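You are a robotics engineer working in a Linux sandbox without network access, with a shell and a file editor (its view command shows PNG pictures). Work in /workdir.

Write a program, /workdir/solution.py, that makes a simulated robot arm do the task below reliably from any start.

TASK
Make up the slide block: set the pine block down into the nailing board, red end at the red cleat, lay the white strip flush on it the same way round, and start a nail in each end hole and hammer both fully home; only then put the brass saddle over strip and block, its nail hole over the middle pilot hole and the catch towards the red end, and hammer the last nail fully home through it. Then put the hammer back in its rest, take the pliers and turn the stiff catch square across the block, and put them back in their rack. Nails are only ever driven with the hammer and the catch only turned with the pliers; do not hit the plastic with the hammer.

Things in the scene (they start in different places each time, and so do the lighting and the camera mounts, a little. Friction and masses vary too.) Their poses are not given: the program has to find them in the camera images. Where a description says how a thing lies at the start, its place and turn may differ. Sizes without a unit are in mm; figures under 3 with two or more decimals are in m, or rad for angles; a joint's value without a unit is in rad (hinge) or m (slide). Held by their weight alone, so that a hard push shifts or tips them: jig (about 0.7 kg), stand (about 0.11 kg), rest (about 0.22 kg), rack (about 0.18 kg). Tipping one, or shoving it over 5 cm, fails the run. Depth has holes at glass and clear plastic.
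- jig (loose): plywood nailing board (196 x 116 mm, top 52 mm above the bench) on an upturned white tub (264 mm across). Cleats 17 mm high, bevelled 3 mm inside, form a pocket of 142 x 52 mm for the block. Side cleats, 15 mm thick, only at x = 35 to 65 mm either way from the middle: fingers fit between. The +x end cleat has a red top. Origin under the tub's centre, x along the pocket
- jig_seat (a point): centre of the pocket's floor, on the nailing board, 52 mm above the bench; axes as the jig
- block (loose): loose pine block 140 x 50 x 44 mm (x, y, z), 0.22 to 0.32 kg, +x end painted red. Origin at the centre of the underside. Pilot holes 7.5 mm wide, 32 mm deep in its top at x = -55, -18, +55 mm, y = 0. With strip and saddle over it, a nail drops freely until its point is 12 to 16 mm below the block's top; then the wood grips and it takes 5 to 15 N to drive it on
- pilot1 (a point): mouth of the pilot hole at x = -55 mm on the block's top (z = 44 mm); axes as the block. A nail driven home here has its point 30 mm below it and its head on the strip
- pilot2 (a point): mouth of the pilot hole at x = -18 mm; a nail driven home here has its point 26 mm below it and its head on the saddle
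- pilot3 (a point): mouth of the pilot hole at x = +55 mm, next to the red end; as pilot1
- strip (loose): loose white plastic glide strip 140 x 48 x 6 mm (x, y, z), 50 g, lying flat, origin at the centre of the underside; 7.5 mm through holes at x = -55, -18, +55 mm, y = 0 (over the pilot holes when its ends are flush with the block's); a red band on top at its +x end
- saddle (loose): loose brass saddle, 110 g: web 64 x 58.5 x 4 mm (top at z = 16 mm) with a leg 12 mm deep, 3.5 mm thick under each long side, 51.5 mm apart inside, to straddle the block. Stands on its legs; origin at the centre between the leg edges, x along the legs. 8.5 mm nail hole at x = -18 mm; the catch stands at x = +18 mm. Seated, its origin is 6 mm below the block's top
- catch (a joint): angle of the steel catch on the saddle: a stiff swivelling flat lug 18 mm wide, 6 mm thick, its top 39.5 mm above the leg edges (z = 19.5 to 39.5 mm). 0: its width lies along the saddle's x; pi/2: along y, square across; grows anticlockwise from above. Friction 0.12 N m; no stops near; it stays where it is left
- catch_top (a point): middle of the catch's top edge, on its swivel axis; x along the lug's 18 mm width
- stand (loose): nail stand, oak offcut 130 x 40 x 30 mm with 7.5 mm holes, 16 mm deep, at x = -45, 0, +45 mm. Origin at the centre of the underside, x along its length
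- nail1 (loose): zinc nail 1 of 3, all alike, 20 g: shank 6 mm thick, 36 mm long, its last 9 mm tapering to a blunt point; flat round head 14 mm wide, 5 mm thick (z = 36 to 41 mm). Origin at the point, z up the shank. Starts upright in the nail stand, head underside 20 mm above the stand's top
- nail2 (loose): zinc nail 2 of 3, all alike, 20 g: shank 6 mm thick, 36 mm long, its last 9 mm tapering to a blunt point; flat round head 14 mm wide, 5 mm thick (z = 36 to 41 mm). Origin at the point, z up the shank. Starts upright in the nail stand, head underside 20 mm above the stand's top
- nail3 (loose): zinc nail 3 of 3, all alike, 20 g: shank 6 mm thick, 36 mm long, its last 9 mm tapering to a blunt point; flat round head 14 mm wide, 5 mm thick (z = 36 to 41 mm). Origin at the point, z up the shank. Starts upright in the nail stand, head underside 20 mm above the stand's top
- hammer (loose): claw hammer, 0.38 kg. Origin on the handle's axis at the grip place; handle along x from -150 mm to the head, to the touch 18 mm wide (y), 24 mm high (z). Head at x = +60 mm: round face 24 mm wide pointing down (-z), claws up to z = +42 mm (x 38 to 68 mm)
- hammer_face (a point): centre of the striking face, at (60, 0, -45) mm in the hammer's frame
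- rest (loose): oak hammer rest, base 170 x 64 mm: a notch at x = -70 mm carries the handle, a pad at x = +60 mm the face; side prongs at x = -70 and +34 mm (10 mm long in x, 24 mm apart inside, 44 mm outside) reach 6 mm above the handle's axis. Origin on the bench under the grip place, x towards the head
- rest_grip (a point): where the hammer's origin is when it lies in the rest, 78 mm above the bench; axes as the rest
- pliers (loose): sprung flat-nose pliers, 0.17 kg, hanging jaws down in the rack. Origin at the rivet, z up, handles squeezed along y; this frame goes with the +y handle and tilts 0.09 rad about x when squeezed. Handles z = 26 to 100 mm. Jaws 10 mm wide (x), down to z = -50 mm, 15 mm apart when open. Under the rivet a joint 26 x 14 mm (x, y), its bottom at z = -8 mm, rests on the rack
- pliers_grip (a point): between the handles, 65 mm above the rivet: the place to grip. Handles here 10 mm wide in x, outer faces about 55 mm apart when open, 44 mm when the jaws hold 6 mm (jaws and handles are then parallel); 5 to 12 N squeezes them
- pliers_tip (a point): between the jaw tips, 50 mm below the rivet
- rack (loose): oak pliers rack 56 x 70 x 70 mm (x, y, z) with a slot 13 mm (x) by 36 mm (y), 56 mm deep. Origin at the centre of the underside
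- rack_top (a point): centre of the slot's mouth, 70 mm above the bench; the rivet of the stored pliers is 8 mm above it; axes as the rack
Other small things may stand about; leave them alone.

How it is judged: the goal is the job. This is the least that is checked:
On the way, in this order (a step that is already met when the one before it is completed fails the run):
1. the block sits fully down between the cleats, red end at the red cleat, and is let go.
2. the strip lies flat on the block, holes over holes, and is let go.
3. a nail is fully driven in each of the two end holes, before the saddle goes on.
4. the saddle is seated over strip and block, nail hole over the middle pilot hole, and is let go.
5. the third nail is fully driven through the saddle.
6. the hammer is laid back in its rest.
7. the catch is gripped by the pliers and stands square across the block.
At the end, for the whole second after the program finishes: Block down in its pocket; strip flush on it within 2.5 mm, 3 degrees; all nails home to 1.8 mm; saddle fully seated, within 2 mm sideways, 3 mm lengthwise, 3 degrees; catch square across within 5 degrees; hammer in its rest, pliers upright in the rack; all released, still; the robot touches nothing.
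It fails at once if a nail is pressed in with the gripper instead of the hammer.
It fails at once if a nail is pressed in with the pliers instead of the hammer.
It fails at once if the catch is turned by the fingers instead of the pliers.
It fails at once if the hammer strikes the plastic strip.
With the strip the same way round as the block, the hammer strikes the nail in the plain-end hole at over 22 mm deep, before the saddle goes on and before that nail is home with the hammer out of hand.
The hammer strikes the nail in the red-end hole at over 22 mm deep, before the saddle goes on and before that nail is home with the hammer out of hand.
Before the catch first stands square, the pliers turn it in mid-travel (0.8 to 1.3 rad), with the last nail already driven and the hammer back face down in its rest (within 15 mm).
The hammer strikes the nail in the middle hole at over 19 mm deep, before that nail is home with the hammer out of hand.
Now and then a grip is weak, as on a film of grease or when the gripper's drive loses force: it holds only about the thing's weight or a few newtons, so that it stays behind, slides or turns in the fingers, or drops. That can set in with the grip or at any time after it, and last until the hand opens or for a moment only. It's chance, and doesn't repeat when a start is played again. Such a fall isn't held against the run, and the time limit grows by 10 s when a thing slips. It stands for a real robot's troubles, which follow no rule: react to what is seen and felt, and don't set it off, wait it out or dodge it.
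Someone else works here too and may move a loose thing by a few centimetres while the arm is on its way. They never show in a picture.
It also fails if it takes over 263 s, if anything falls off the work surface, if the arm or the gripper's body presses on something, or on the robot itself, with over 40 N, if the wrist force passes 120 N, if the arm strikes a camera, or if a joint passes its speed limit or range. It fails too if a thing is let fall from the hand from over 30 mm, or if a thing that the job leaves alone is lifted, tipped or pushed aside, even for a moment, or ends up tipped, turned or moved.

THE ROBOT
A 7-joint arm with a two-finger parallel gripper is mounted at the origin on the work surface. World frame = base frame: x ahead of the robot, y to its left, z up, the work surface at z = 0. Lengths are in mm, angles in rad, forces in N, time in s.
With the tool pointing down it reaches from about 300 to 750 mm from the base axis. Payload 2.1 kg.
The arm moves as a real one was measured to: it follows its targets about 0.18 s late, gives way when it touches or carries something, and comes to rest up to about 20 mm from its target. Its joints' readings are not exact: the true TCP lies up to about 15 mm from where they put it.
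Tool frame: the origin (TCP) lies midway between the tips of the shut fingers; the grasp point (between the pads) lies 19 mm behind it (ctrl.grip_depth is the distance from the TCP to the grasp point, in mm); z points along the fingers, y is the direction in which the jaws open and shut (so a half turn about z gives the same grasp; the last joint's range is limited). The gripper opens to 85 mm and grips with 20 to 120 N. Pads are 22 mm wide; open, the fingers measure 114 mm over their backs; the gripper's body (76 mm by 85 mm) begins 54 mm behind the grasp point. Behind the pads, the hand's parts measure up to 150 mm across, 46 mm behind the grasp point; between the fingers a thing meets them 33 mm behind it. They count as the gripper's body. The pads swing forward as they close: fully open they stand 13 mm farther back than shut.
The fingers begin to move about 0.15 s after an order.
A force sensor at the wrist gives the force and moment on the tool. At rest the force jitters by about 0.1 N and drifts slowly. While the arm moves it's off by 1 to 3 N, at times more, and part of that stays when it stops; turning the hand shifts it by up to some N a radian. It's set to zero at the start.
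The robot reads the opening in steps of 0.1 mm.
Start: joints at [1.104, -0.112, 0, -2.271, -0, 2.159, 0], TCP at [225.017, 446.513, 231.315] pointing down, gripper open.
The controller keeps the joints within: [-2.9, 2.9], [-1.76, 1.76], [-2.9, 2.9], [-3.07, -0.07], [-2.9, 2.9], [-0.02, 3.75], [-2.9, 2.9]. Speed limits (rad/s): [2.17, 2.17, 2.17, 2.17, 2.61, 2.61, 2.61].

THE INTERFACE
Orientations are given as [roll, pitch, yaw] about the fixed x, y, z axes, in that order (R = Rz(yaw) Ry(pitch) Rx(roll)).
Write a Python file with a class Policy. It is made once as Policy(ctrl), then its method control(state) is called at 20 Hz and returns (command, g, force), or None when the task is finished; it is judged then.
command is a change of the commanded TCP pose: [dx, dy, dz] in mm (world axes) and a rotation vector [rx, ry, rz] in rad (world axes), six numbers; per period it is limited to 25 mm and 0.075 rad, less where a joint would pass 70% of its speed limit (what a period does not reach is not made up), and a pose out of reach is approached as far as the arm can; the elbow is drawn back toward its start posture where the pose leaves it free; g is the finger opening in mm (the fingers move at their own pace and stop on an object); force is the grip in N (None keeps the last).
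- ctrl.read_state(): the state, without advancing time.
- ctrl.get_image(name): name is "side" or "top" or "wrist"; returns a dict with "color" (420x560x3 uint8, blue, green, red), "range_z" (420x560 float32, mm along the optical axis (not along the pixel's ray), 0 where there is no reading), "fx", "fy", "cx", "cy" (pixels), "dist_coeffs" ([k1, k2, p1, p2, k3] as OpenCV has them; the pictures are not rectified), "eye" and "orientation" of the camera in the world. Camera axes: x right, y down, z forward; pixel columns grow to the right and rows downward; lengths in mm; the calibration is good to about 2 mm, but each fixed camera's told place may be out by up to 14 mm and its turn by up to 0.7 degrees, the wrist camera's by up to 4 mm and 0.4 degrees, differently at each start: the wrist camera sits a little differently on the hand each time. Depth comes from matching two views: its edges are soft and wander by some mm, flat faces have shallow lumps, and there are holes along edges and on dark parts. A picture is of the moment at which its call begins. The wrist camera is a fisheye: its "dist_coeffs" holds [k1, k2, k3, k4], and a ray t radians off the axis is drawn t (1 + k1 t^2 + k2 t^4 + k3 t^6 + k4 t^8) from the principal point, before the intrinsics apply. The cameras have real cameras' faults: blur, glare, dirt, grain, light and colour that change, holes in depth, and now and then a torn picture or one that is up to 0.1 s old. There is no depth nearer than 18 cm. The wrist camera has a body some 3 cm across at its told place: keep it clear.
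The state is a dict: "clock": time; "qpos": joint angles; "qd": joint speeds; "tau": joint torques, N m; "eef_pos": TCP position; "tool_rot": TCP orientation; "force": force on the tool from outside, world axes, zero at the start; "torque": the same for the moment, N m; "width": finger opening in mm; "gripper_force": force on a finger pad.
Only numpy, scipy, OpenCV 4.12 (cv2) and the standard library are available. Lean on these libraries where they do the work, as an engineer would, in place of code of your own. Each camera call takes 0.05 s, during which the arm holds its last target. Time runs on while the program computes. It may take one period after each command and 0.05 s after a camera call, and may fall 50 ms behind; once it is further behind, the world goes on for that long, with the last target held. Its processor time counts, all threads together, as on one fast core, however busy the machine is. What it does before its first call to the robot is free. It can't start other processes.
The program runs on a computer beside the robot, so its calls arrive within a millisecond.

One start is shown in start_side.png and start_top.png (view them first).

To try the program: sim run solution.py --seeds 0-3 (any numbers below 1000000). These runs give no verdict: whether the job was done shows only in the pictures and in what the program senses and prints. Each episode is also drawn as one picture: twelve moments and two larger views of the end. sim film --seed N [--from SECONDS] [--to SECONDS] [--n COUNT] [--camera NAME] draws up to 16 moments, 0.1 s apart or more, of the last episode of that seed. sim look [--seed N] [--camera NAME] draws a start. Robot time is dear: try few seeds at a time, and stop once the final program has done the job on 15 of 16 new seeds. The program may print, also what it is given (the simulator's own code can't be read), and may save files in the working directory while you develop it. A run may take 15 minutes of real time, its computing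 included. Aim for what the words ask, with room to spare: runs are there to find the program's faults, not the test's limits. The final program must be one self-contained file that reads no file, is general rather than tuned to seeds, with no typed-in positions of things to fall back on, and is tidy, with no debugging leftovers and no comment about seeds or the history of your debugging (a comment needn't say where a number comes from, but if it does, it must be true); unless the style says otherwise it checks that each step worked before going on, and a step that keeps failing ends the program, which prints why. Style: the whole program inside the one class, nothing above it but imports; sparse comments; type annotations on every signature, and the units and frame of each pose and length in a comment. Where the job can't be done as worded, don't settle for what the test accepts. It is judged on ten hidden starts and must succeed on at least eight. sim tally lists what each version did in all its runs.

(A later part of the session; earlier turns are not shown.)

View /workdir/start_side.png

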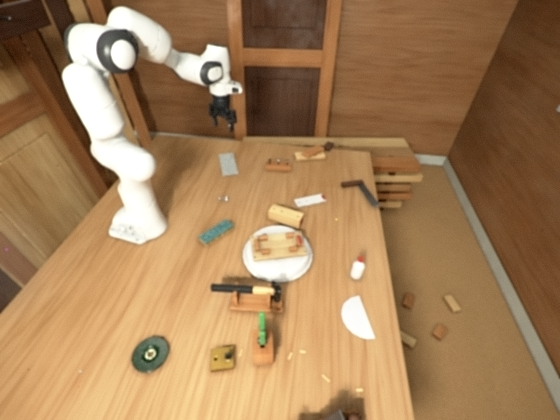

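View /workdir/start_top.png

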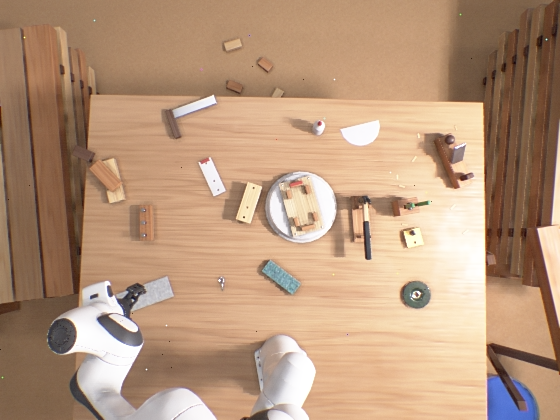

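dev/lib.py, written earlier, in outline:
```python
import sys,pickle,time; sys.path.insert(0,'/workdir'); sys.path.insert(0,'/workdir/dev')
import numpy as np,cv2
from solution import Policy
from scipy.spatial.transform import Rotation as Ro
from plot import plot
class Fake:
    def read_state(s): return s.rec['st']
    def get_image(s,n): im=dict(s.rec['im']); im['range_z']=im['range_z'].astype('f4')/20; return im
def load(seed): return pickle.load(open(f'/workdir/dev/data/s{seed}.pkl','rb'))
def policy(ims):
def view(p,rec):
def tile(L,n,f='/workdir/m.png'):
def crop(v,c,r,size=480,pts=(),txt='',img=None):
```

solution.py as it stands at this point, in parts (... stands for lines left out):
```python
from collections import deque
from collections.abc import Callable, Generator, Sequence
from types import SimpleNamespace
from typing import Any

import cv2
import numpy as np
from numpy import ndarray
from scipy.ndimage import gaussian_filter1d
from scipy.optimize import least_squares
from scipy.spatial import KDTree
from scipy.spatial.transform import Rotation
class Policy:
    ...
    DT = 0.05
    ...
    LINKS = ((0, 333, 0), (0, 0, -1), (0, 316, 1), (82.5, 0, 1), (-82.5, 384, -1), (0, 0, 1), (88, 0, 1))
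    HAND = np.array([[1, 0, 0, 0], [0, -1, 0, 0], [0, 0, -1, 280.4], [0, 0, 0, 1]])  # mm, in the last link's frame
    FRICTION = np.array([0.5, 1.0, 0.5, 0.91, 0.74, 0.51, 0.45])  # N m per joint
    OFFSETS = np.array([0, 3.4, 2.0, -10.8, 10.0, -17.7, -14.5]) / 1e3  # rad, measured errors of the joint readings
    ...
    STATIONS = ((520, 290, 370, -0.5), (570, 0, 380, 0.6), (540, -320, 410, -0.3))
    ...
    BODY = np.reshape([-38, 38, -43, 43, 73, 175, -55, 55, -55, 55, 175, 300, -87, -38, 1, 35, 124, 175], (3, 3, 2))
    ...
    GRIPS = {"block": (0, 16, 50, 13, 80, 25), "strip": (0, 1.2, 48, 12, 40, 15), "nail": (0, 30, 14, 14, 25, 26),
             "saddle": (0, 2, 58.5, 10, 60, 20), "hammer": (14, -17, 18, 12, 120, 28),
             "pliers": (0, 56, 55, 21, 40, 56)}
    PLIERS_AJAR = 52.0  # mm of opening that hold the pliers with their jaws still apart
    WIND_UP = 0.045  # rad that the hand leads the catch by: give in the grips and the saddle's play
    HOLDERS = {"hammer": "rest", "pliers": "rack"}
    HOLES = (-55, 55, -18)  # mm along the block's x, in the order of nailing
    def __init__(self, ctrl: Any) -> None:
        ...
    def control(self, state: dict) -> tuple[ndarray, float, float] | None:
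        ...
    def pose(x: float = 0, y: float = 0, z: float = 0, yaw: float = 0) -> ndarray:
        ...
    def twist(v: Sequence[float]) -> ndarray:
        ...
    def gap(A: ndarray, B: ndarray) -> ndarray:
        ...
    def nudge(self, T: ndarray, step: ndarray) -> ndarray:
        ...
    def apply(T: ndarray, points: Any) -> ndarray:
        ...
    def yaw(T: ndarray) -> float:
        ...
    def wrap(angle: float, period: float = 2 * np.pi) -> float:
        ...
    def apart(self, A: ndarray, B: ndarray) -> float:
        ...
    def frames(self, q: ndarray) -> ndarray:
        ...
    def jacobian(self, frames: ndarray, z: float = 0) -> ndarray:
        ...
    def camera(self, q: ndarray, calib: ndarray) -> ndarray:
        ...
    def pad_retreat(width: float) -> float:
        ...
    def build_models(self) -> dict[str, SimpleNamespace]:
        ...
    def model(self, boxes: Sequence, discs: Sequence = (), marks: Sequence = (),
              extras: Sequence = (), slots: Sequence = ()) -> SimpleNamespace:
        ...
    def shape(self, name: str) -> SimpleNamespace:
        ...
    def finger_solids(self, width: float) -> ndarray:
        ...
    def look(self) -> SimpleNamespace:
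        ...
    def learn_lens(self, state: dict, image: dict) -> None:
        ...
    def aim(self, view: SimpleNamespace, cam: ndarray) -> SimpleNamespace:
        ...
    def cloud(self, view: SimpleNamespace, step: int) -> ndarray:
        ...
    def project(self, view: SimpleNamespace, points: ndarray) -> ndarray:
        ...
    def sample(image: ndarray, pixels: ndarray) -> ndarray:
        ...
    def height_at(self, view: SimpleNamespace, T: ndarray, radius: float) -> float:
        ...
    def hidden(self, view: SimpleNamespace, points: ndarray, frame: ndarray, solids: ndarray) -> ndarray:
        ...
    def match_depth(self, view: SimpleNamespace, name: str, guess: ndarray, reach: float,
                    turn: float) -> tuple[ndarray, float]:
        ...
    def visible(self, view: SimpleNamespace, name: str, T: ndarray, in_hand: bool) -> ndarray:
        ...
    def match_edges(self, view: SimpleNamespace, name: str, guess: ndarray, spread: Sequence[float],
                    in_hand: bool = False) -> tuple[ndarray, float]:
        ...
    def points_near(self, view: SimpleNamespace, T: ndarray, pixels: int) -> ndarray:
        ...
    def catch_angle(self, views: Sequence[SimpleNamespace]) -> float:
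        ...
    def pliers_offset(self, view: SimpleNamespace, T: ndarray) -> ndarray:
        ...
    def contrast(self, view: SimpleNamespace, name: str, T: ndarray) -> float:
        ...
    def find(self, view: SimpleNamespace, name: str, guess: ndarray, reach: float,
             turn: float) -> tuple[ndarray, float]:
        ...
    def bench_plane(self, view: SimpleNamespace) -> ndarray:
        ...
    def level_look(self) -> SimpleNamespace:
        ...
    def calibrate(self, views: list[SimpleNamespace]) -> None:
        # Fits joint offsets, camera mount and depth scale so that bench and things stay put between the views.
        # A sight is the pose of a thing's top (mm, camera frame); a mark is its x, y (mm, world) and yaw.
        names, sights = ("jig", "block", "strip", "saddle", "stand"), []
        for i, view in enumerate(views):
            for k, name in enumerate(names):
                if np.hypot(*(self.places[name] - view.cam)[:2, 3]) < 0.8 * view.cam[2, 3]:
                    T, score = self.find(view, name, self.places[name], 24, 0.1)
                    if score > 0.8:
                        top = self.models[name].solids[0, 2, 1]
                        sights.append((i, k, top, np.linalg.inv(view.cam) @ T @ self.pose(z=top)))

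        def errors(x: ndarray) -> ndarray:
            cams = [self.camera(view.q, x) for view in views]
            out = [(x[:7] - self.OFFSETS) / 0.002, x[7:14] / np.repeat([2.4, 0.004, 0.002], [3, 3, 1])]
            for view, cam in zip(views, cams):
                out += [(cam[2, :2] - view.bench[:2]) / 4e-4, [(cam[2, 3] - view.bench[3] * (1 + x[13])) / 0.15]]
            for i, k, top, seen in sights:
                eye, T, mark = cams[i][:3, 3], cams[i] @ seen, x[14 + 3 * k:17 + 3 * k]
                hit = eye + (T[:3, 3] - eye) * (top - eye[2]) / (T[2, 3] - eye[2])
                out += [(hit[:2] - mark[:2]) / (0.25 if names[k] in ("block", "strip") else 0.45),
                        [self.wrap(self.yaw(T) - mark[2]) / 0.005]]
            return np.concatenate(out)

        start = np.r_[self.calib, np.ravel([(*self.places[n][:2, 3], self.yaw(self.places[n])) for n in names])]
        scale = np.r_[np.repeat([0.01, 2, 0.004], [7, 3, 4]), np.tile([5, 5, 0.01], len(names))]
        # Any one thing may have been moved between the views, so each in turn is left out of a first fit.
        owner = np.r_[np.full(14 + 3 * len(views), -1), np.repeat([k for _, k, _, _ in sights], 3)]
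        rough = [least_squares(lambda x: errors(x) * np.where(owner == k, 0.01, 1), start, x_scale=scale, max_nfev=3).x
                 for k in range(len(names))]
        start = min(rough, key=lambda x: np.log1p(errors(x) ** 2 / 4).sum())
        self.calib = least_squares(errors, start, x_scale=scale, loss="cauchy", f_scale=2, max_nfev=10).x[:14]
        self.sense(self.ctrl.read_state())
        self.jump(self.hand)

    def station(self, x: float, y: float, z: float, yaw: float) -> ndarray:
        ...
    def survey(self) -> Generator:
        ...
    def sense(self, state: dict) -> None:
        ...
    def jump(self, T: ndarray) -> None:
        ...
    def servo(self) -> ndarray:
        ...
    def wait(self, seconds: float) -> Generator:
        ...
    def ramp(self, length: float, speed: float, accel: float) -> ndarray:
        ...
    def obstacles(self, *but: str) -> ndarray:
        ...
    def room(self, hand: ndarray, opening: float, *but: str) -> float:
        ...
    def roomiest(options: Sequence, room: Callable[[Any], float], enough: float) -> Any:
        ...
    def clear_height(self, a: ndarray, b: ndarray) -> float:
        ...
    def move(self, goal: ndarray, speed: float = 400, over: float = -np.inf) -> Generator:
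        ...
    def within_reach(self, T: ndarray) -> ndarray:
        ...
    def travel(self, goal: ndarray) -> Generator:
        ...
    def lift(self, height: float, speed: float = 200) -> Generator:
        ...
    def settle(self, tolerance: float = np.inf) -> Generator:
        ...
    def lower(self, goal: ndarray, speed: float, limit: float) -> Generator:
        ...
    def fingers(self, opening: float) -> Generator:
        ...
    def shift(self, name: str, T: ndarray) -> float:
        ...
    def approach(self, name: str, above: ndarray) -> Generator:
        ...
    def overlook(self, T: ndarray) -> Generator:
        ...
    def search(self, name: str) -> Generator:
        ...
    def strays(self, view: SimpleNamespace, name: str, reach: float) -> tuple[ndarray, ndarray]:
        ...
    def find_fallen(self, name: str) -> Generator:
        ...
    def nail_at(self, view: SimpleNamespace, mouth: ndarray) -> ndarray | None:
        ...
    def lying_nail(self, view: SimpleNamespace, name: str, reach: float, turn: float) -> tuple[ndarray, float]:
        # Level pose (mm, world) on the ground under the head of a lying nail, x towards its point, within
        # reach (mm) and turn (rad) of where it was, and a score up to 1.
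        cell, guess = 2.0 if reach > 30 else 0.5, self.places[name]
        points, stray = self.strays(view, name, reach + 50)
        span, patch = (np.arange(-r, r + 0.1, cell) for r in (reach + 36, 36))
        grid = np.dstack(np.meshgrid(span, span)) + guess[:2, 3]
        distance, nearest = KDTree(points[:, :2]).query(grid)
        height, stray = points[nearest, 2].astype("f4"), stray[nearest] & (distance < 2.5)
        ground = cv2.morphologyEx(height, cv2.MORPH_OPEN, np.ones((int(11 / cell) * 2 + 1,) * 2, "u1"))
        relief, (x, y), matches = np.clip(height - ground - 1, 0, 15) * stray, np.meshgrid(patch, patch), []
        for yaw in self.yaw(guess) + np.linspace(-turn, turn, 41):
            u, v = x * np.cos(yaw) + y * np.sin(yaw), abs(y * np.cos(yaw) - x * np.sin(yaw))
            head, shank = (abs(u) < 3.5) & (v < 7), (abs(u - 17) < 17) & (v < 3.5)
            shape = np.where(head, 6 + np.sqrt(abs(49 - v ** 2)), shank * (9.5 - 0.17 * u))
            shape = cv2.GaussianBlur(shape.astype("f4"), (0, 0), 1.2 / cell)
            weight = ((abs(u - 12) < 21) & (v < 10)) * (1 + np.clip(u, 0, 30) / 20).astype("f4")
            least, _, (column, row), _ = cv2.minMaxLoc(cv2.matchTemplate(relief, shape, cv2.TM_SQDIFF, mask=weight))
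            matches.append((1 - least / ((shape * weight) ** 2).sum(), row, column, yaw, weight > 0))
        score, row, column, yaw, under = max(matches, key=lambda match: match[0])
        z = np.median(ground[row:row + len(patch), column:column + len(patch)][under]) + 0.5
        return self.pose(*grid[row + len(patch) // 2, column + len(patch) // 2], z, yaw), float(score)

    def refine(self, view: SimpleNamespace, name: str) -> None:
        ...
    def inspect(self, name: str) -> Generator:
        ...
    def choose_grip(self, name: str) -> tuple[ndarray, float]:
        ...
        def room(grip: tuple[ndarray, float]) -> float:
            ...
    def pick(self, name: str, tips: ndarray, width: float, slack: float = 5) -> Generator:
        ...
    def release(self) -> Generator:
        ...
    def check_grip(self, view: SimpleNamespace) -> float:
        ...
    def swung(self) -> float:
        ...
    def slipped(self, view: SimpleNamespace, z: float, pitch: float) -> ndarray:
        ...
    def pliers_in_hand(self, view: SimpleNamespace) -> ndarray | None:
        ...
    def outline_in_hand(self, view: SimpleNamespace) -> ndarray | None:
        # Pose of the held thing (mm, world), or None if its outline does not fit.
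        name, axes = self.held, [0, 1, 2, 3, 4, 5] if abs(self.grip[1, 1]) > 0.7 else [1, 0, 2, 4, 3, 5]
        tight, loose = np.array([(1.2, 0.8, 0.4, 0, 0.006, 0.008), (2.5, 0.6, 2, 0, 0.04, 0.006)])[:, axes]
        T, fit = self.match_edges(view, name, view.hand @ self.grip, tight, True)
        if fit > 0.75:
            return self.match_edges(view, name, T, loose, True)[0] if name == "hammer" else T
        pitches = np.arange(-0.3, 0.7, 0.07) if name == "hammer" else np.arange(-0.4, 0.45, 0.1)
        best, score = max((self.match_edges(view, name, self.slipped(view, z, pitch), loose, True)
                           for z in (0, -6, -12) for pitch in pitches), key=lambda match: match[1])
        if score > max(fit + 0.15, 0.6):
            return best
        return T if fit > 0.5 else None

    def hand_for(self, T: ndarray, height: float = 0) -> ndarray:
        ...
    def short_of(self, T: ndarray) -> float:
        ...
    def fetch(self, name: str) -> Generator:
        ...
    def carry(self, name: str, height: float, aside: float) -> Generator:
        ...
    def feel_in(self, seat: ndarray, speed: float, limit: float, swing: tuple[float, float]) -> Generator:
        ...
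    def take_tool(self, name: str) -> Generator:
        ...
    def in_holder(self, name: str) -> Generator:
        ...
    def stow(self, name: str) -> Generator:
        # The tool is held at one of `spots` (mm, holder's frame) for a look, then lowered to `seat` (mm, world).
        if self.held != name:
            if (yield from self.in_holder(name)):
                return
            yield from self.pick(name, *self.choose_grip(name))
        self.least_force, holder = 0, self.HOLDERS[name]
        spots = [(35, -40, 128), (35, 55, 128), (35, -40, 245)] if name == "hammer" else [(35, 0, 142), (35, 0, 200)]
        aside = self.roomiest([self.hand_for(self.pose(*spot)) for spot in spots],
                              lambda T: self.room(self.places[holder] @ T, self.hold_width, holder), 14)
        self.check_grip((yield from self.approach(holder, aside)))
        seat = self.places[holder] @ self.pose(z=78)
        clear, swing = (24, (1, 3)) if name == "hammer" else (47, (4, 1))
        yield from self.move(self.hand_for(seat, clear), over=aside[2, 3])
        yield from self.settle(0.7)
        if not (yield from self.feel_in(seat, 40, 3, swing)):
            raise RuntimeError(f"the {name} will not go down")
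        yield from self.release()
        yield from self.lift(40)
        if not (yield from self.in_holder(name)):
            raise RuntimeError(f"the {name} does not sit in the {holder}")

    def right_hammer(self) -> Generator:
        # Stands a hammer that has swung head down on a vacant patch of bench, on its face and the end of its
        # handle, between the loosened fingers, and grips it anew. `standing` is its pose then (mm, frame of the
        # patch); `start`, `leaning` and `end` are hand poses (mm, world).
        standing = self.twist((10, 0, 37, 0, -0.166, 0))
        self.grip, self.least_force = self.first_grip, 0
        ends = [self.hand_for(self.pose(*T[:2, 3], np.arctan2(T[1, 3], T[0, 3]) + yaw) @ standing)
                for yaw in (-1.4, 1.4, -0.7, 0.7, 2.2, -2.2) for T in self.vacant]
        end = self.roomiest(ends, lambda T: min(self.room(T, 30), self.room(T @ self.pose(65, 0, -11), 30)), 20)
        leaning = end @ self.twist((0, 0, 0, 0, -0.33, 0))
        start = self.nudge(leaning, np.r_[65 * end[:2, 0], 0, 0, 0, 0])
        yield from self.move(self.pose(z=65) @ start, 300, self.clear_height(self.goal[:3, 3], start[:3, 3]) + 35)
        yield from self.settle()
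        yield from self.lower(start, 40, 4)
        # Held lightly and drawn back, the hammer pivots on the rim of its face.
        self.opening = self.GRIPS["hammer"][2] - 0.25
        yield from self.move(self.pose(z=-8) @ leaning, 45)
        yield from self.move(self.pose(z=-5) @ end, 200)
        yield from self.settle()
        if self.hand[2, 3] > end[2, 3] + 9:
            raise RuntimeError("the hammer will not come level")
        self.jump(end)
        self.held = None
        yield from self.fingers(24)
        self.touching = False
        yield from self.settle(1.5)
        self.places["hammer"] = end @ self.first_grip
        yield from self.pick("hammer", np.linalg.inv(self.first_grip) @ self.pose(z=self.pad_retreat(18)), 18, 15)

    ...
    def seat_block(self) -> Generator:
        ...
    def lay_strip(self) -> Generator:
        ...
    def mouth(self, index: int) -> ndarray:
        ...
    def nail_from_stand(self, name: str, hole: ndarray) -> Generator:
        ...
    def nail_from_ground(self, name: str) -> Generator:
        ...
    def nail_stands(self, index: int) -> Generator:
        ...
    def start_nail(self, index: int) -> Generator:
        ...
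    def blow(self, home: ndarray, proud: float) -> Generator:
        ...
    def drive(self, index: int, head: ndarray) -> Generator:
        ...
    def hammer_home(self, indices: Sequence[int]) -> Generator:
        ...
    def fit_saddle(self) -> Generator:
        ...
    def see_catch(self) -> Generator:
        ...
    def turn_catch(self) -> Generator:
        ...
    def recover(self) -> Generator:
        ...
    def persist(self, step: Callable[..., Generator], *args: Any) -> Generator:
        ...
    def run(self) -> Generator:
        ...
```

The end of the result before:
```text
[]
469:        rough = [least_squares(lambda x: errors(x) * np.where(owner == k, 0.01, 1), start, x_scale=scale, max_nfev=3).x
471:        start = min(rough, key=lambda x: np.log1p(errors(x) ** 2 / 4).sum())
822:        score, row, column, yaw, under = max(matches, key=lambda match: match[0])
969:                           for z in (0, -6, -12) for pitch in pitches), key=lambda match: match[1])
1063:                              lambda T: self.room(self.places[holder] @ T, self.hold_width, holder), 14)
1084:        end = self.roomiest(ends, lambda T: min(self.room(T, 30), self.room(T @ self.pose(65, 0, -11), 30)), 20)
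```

```bash
cd /workdir && python3 - <<'E'
s=open('solution.py').read()
def rep(a,b):
    global s
    assert s.count(a)==1,(s.count(a),a)
    s=s.replace(a,b)
rep("from types import","from operator import itemgetter\nfrom types import")
rep("        def errors(x: ndarray) -> ndarray:","        def errors(x: ndarray, doubted: int = -1) -> ndarray:")
rep('''                out += [(hit[:2] - mark[:2]) / (0.25 if names[k] in ("block", "strip") else 0.45),
                        [self.wrap(self.yaw(T) - mark[2]) / 0.005]]
''','''                trust = 0.01 if k == doubted else 1
                out += [trust * (hit[:2] - mark[:2]) / (0.25 if names[k] in ("block", "strip") else 0.45),
                        [trust * self.wrap(self.yaw(T) - mark[2]) / 0.005]]
''')
rep('''        owner = np.r_[np.full(14 + 3 * len(views), -1), np.repeat([k for _, k, _, _ in sights], 3)]
        rough = [least_squares(lambda x: errors(x) * np.where(owner == k, 0.01, 1), start, x_scale=scale, max_nfev=3).x
                 for k in range(len(names))]
        start = min(rough, key=lambda x: np.log1p(errors(x) ** 2 / 4).sum())
''','''        rough = [least_squares(errors, start, x_scale=scale, max_nfev=3, args=(k,)).x for k in range(len(names))]
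        start = rough[np.argmin([np.log1p(errors(x) ** 2 / 4).sum() for x in rough])]
''')
rep("key=lambda match: match[0]","key=itemgetter(0)"); rep("key=lambda match: match[1]","key=itemgetter(1)")
rep('''        aside = self.roomiest([self.hand_for(self.pose(*spot)) for spot in spots],
                              lambda T: self.room(self.places[holder] @ T, self.hold_width, holder), 14)
''','''
        def room(hand: ndarray) -> float:
            return self.room(self.places[holder] @ hand, self.hold_width, holder)

        aside = self.roomiest([self.hand_for(self.pose(*spot)) for spot in spots], room, 14)
''')
rep('''        end = self.roomiest(ends, lambda T: min(self.room(T, 30), self.room(T @ self.pose(65, 0, -11), 30)), 20)
''','''
        def room(hand: ndarray) -> float:
            return min(self.room(hand, 30), self.room(hand @ self.pose(65, 0, -11), 30))

        end = self.roomiest(ends, room, 20)
''')
open('solution.py','w').write(s)
print([(i+1,len(l)) for i,l in enumerate(s.split('\n')) if len(l)>120])
E
cat > dev/t5.py <<'E'
from lib import *
for s in sys.argv[1:]:
    log,ims=load(s); p=policy(ims); views=[]
    for r in ims[:5]:
        view(p,r); views.append(p.level_look())
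    p.calibrate(views); print((p.calib*np.repeat([1e3,1,1e3],[7,3,4])).round(2)); print((ims[5]['calib']*np.repeat([1e3,1,1e3],[7,3,4])).round(2))
E
python3 dev/t5.py 102 103
```

```text
[]
[ -0.53   3.05   1.66 -10.41  10.08 -18.52 -14.85   0.56   2.08  -4.94  -0.93  -1.58  -0.34   1.19]
[ -0.53   3.04   1.65 -10.4   10.08 -18.54 -14.87   0.55   2.07  -4.94  -0.94  -1.58  -0.34   1.19]
[ -0.02   2.95   1.37 -10.4   10.15 -18.78 -14.97  -2.24  -1.61  -2.6    1.14   0.7   -1.3    0.83]
[ -0.02   2.97   1.38 -10.39  10.15 -18.76 -14.97  -2.24  -1.61  -2.6    1.15   0.69  -1.31   0.82]
```

```bash
cd /workdir && cp solution.py dev/sol_d.py && for s in 200 201 202 203; do (sim run solution.py --seeds $s > dev/data/f$s.out 2>&1 &) ; done; sleep 20; while pgrep -f "sim run" >/dev/null; do sleep 5; done; cat dev/data/f20[0-3].out
```

```bash
cd /workdir && ps aux | grep -i "sim\|python" | head; for i in $(seq 100); do [ $(cat dev/data/f20[0-3].out | grep -c "^1 run") -ge 4 ] && break; sleep 5; done; cat dev/data/f20[0-3].out
```

```text
seed 200: ran (152.86 s, 0.56 s of it while the program computed)
  peaks (forces smoothed over 0.04 s; joint_speed as a share of its limit): {'wrist_N': 35.09, 'joint_speed': 0.59}
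seed 200 drawn, picture: /workdir/pics/film_40_200.png
1 run
seed 201: ran (156.17 s, 0.62 s of it while the program computed)
  peaks (forces smoothed over 0.04 s; joint_speed as a share of its limit): {'wrist_N': 24.31, 'joint_speed': 0.59}
seed 201 drawn, picture: /workdir/pics/film_41_201.png
1 run
seed 202: ran (149.71 s, 0.56 s of it while the program computed)
  peaks (forces smoothed over 0.04 s; joint_speed as a share of its limit): {'wrist_N': 24.83, 'joint_speed': 0.67}
seed 202 drawn, picture: /workdir/pics/film_38_202.png
1 run
seed 203: ran (77.23 s, 2.17 s of it while the program computed)
  peaks (forces smoothed over 0.04 s; joint_speed as a share of its limit): {'wrist_N': 8.09, 'joint_speed': 0.52}; upsets: ['block was moved 23 mm at 10.8 s']
  printed:
    start_nail, try 1: nail2 is not standing in its hole
    start_nail, try 2: nail2 is lost
    start_nail, try 3: nail2 is lost
    start_nail, try 4: nail2 is lost
    start_nail, try 5: nail2 is lost
    Stopped: start_nail keeps failing: nail2 is lost
seed 203 drawn, picture: /workdir/pics/film_39_203.png
1 run
```

View /workdir/pics/film_39_203.png

```bash
cd /workdir && sim film --seed 203 --from 46 --to 60 --n 16 --camera wrist
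```

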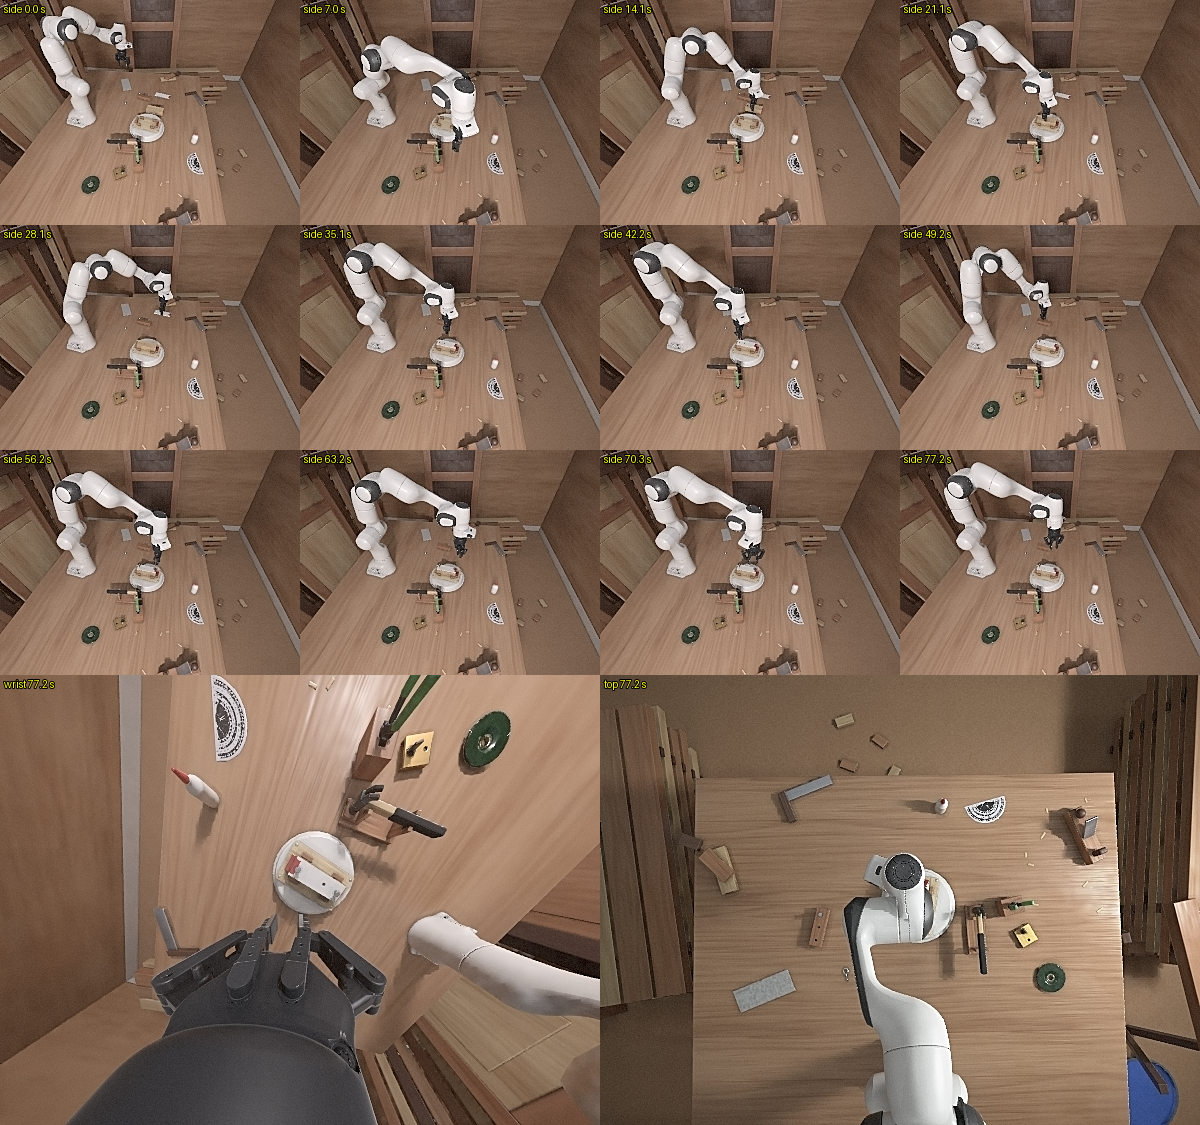

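```text
picture: /workdir/pics/part_7_203.png
```

View /workdir/pics/part_7_203.png

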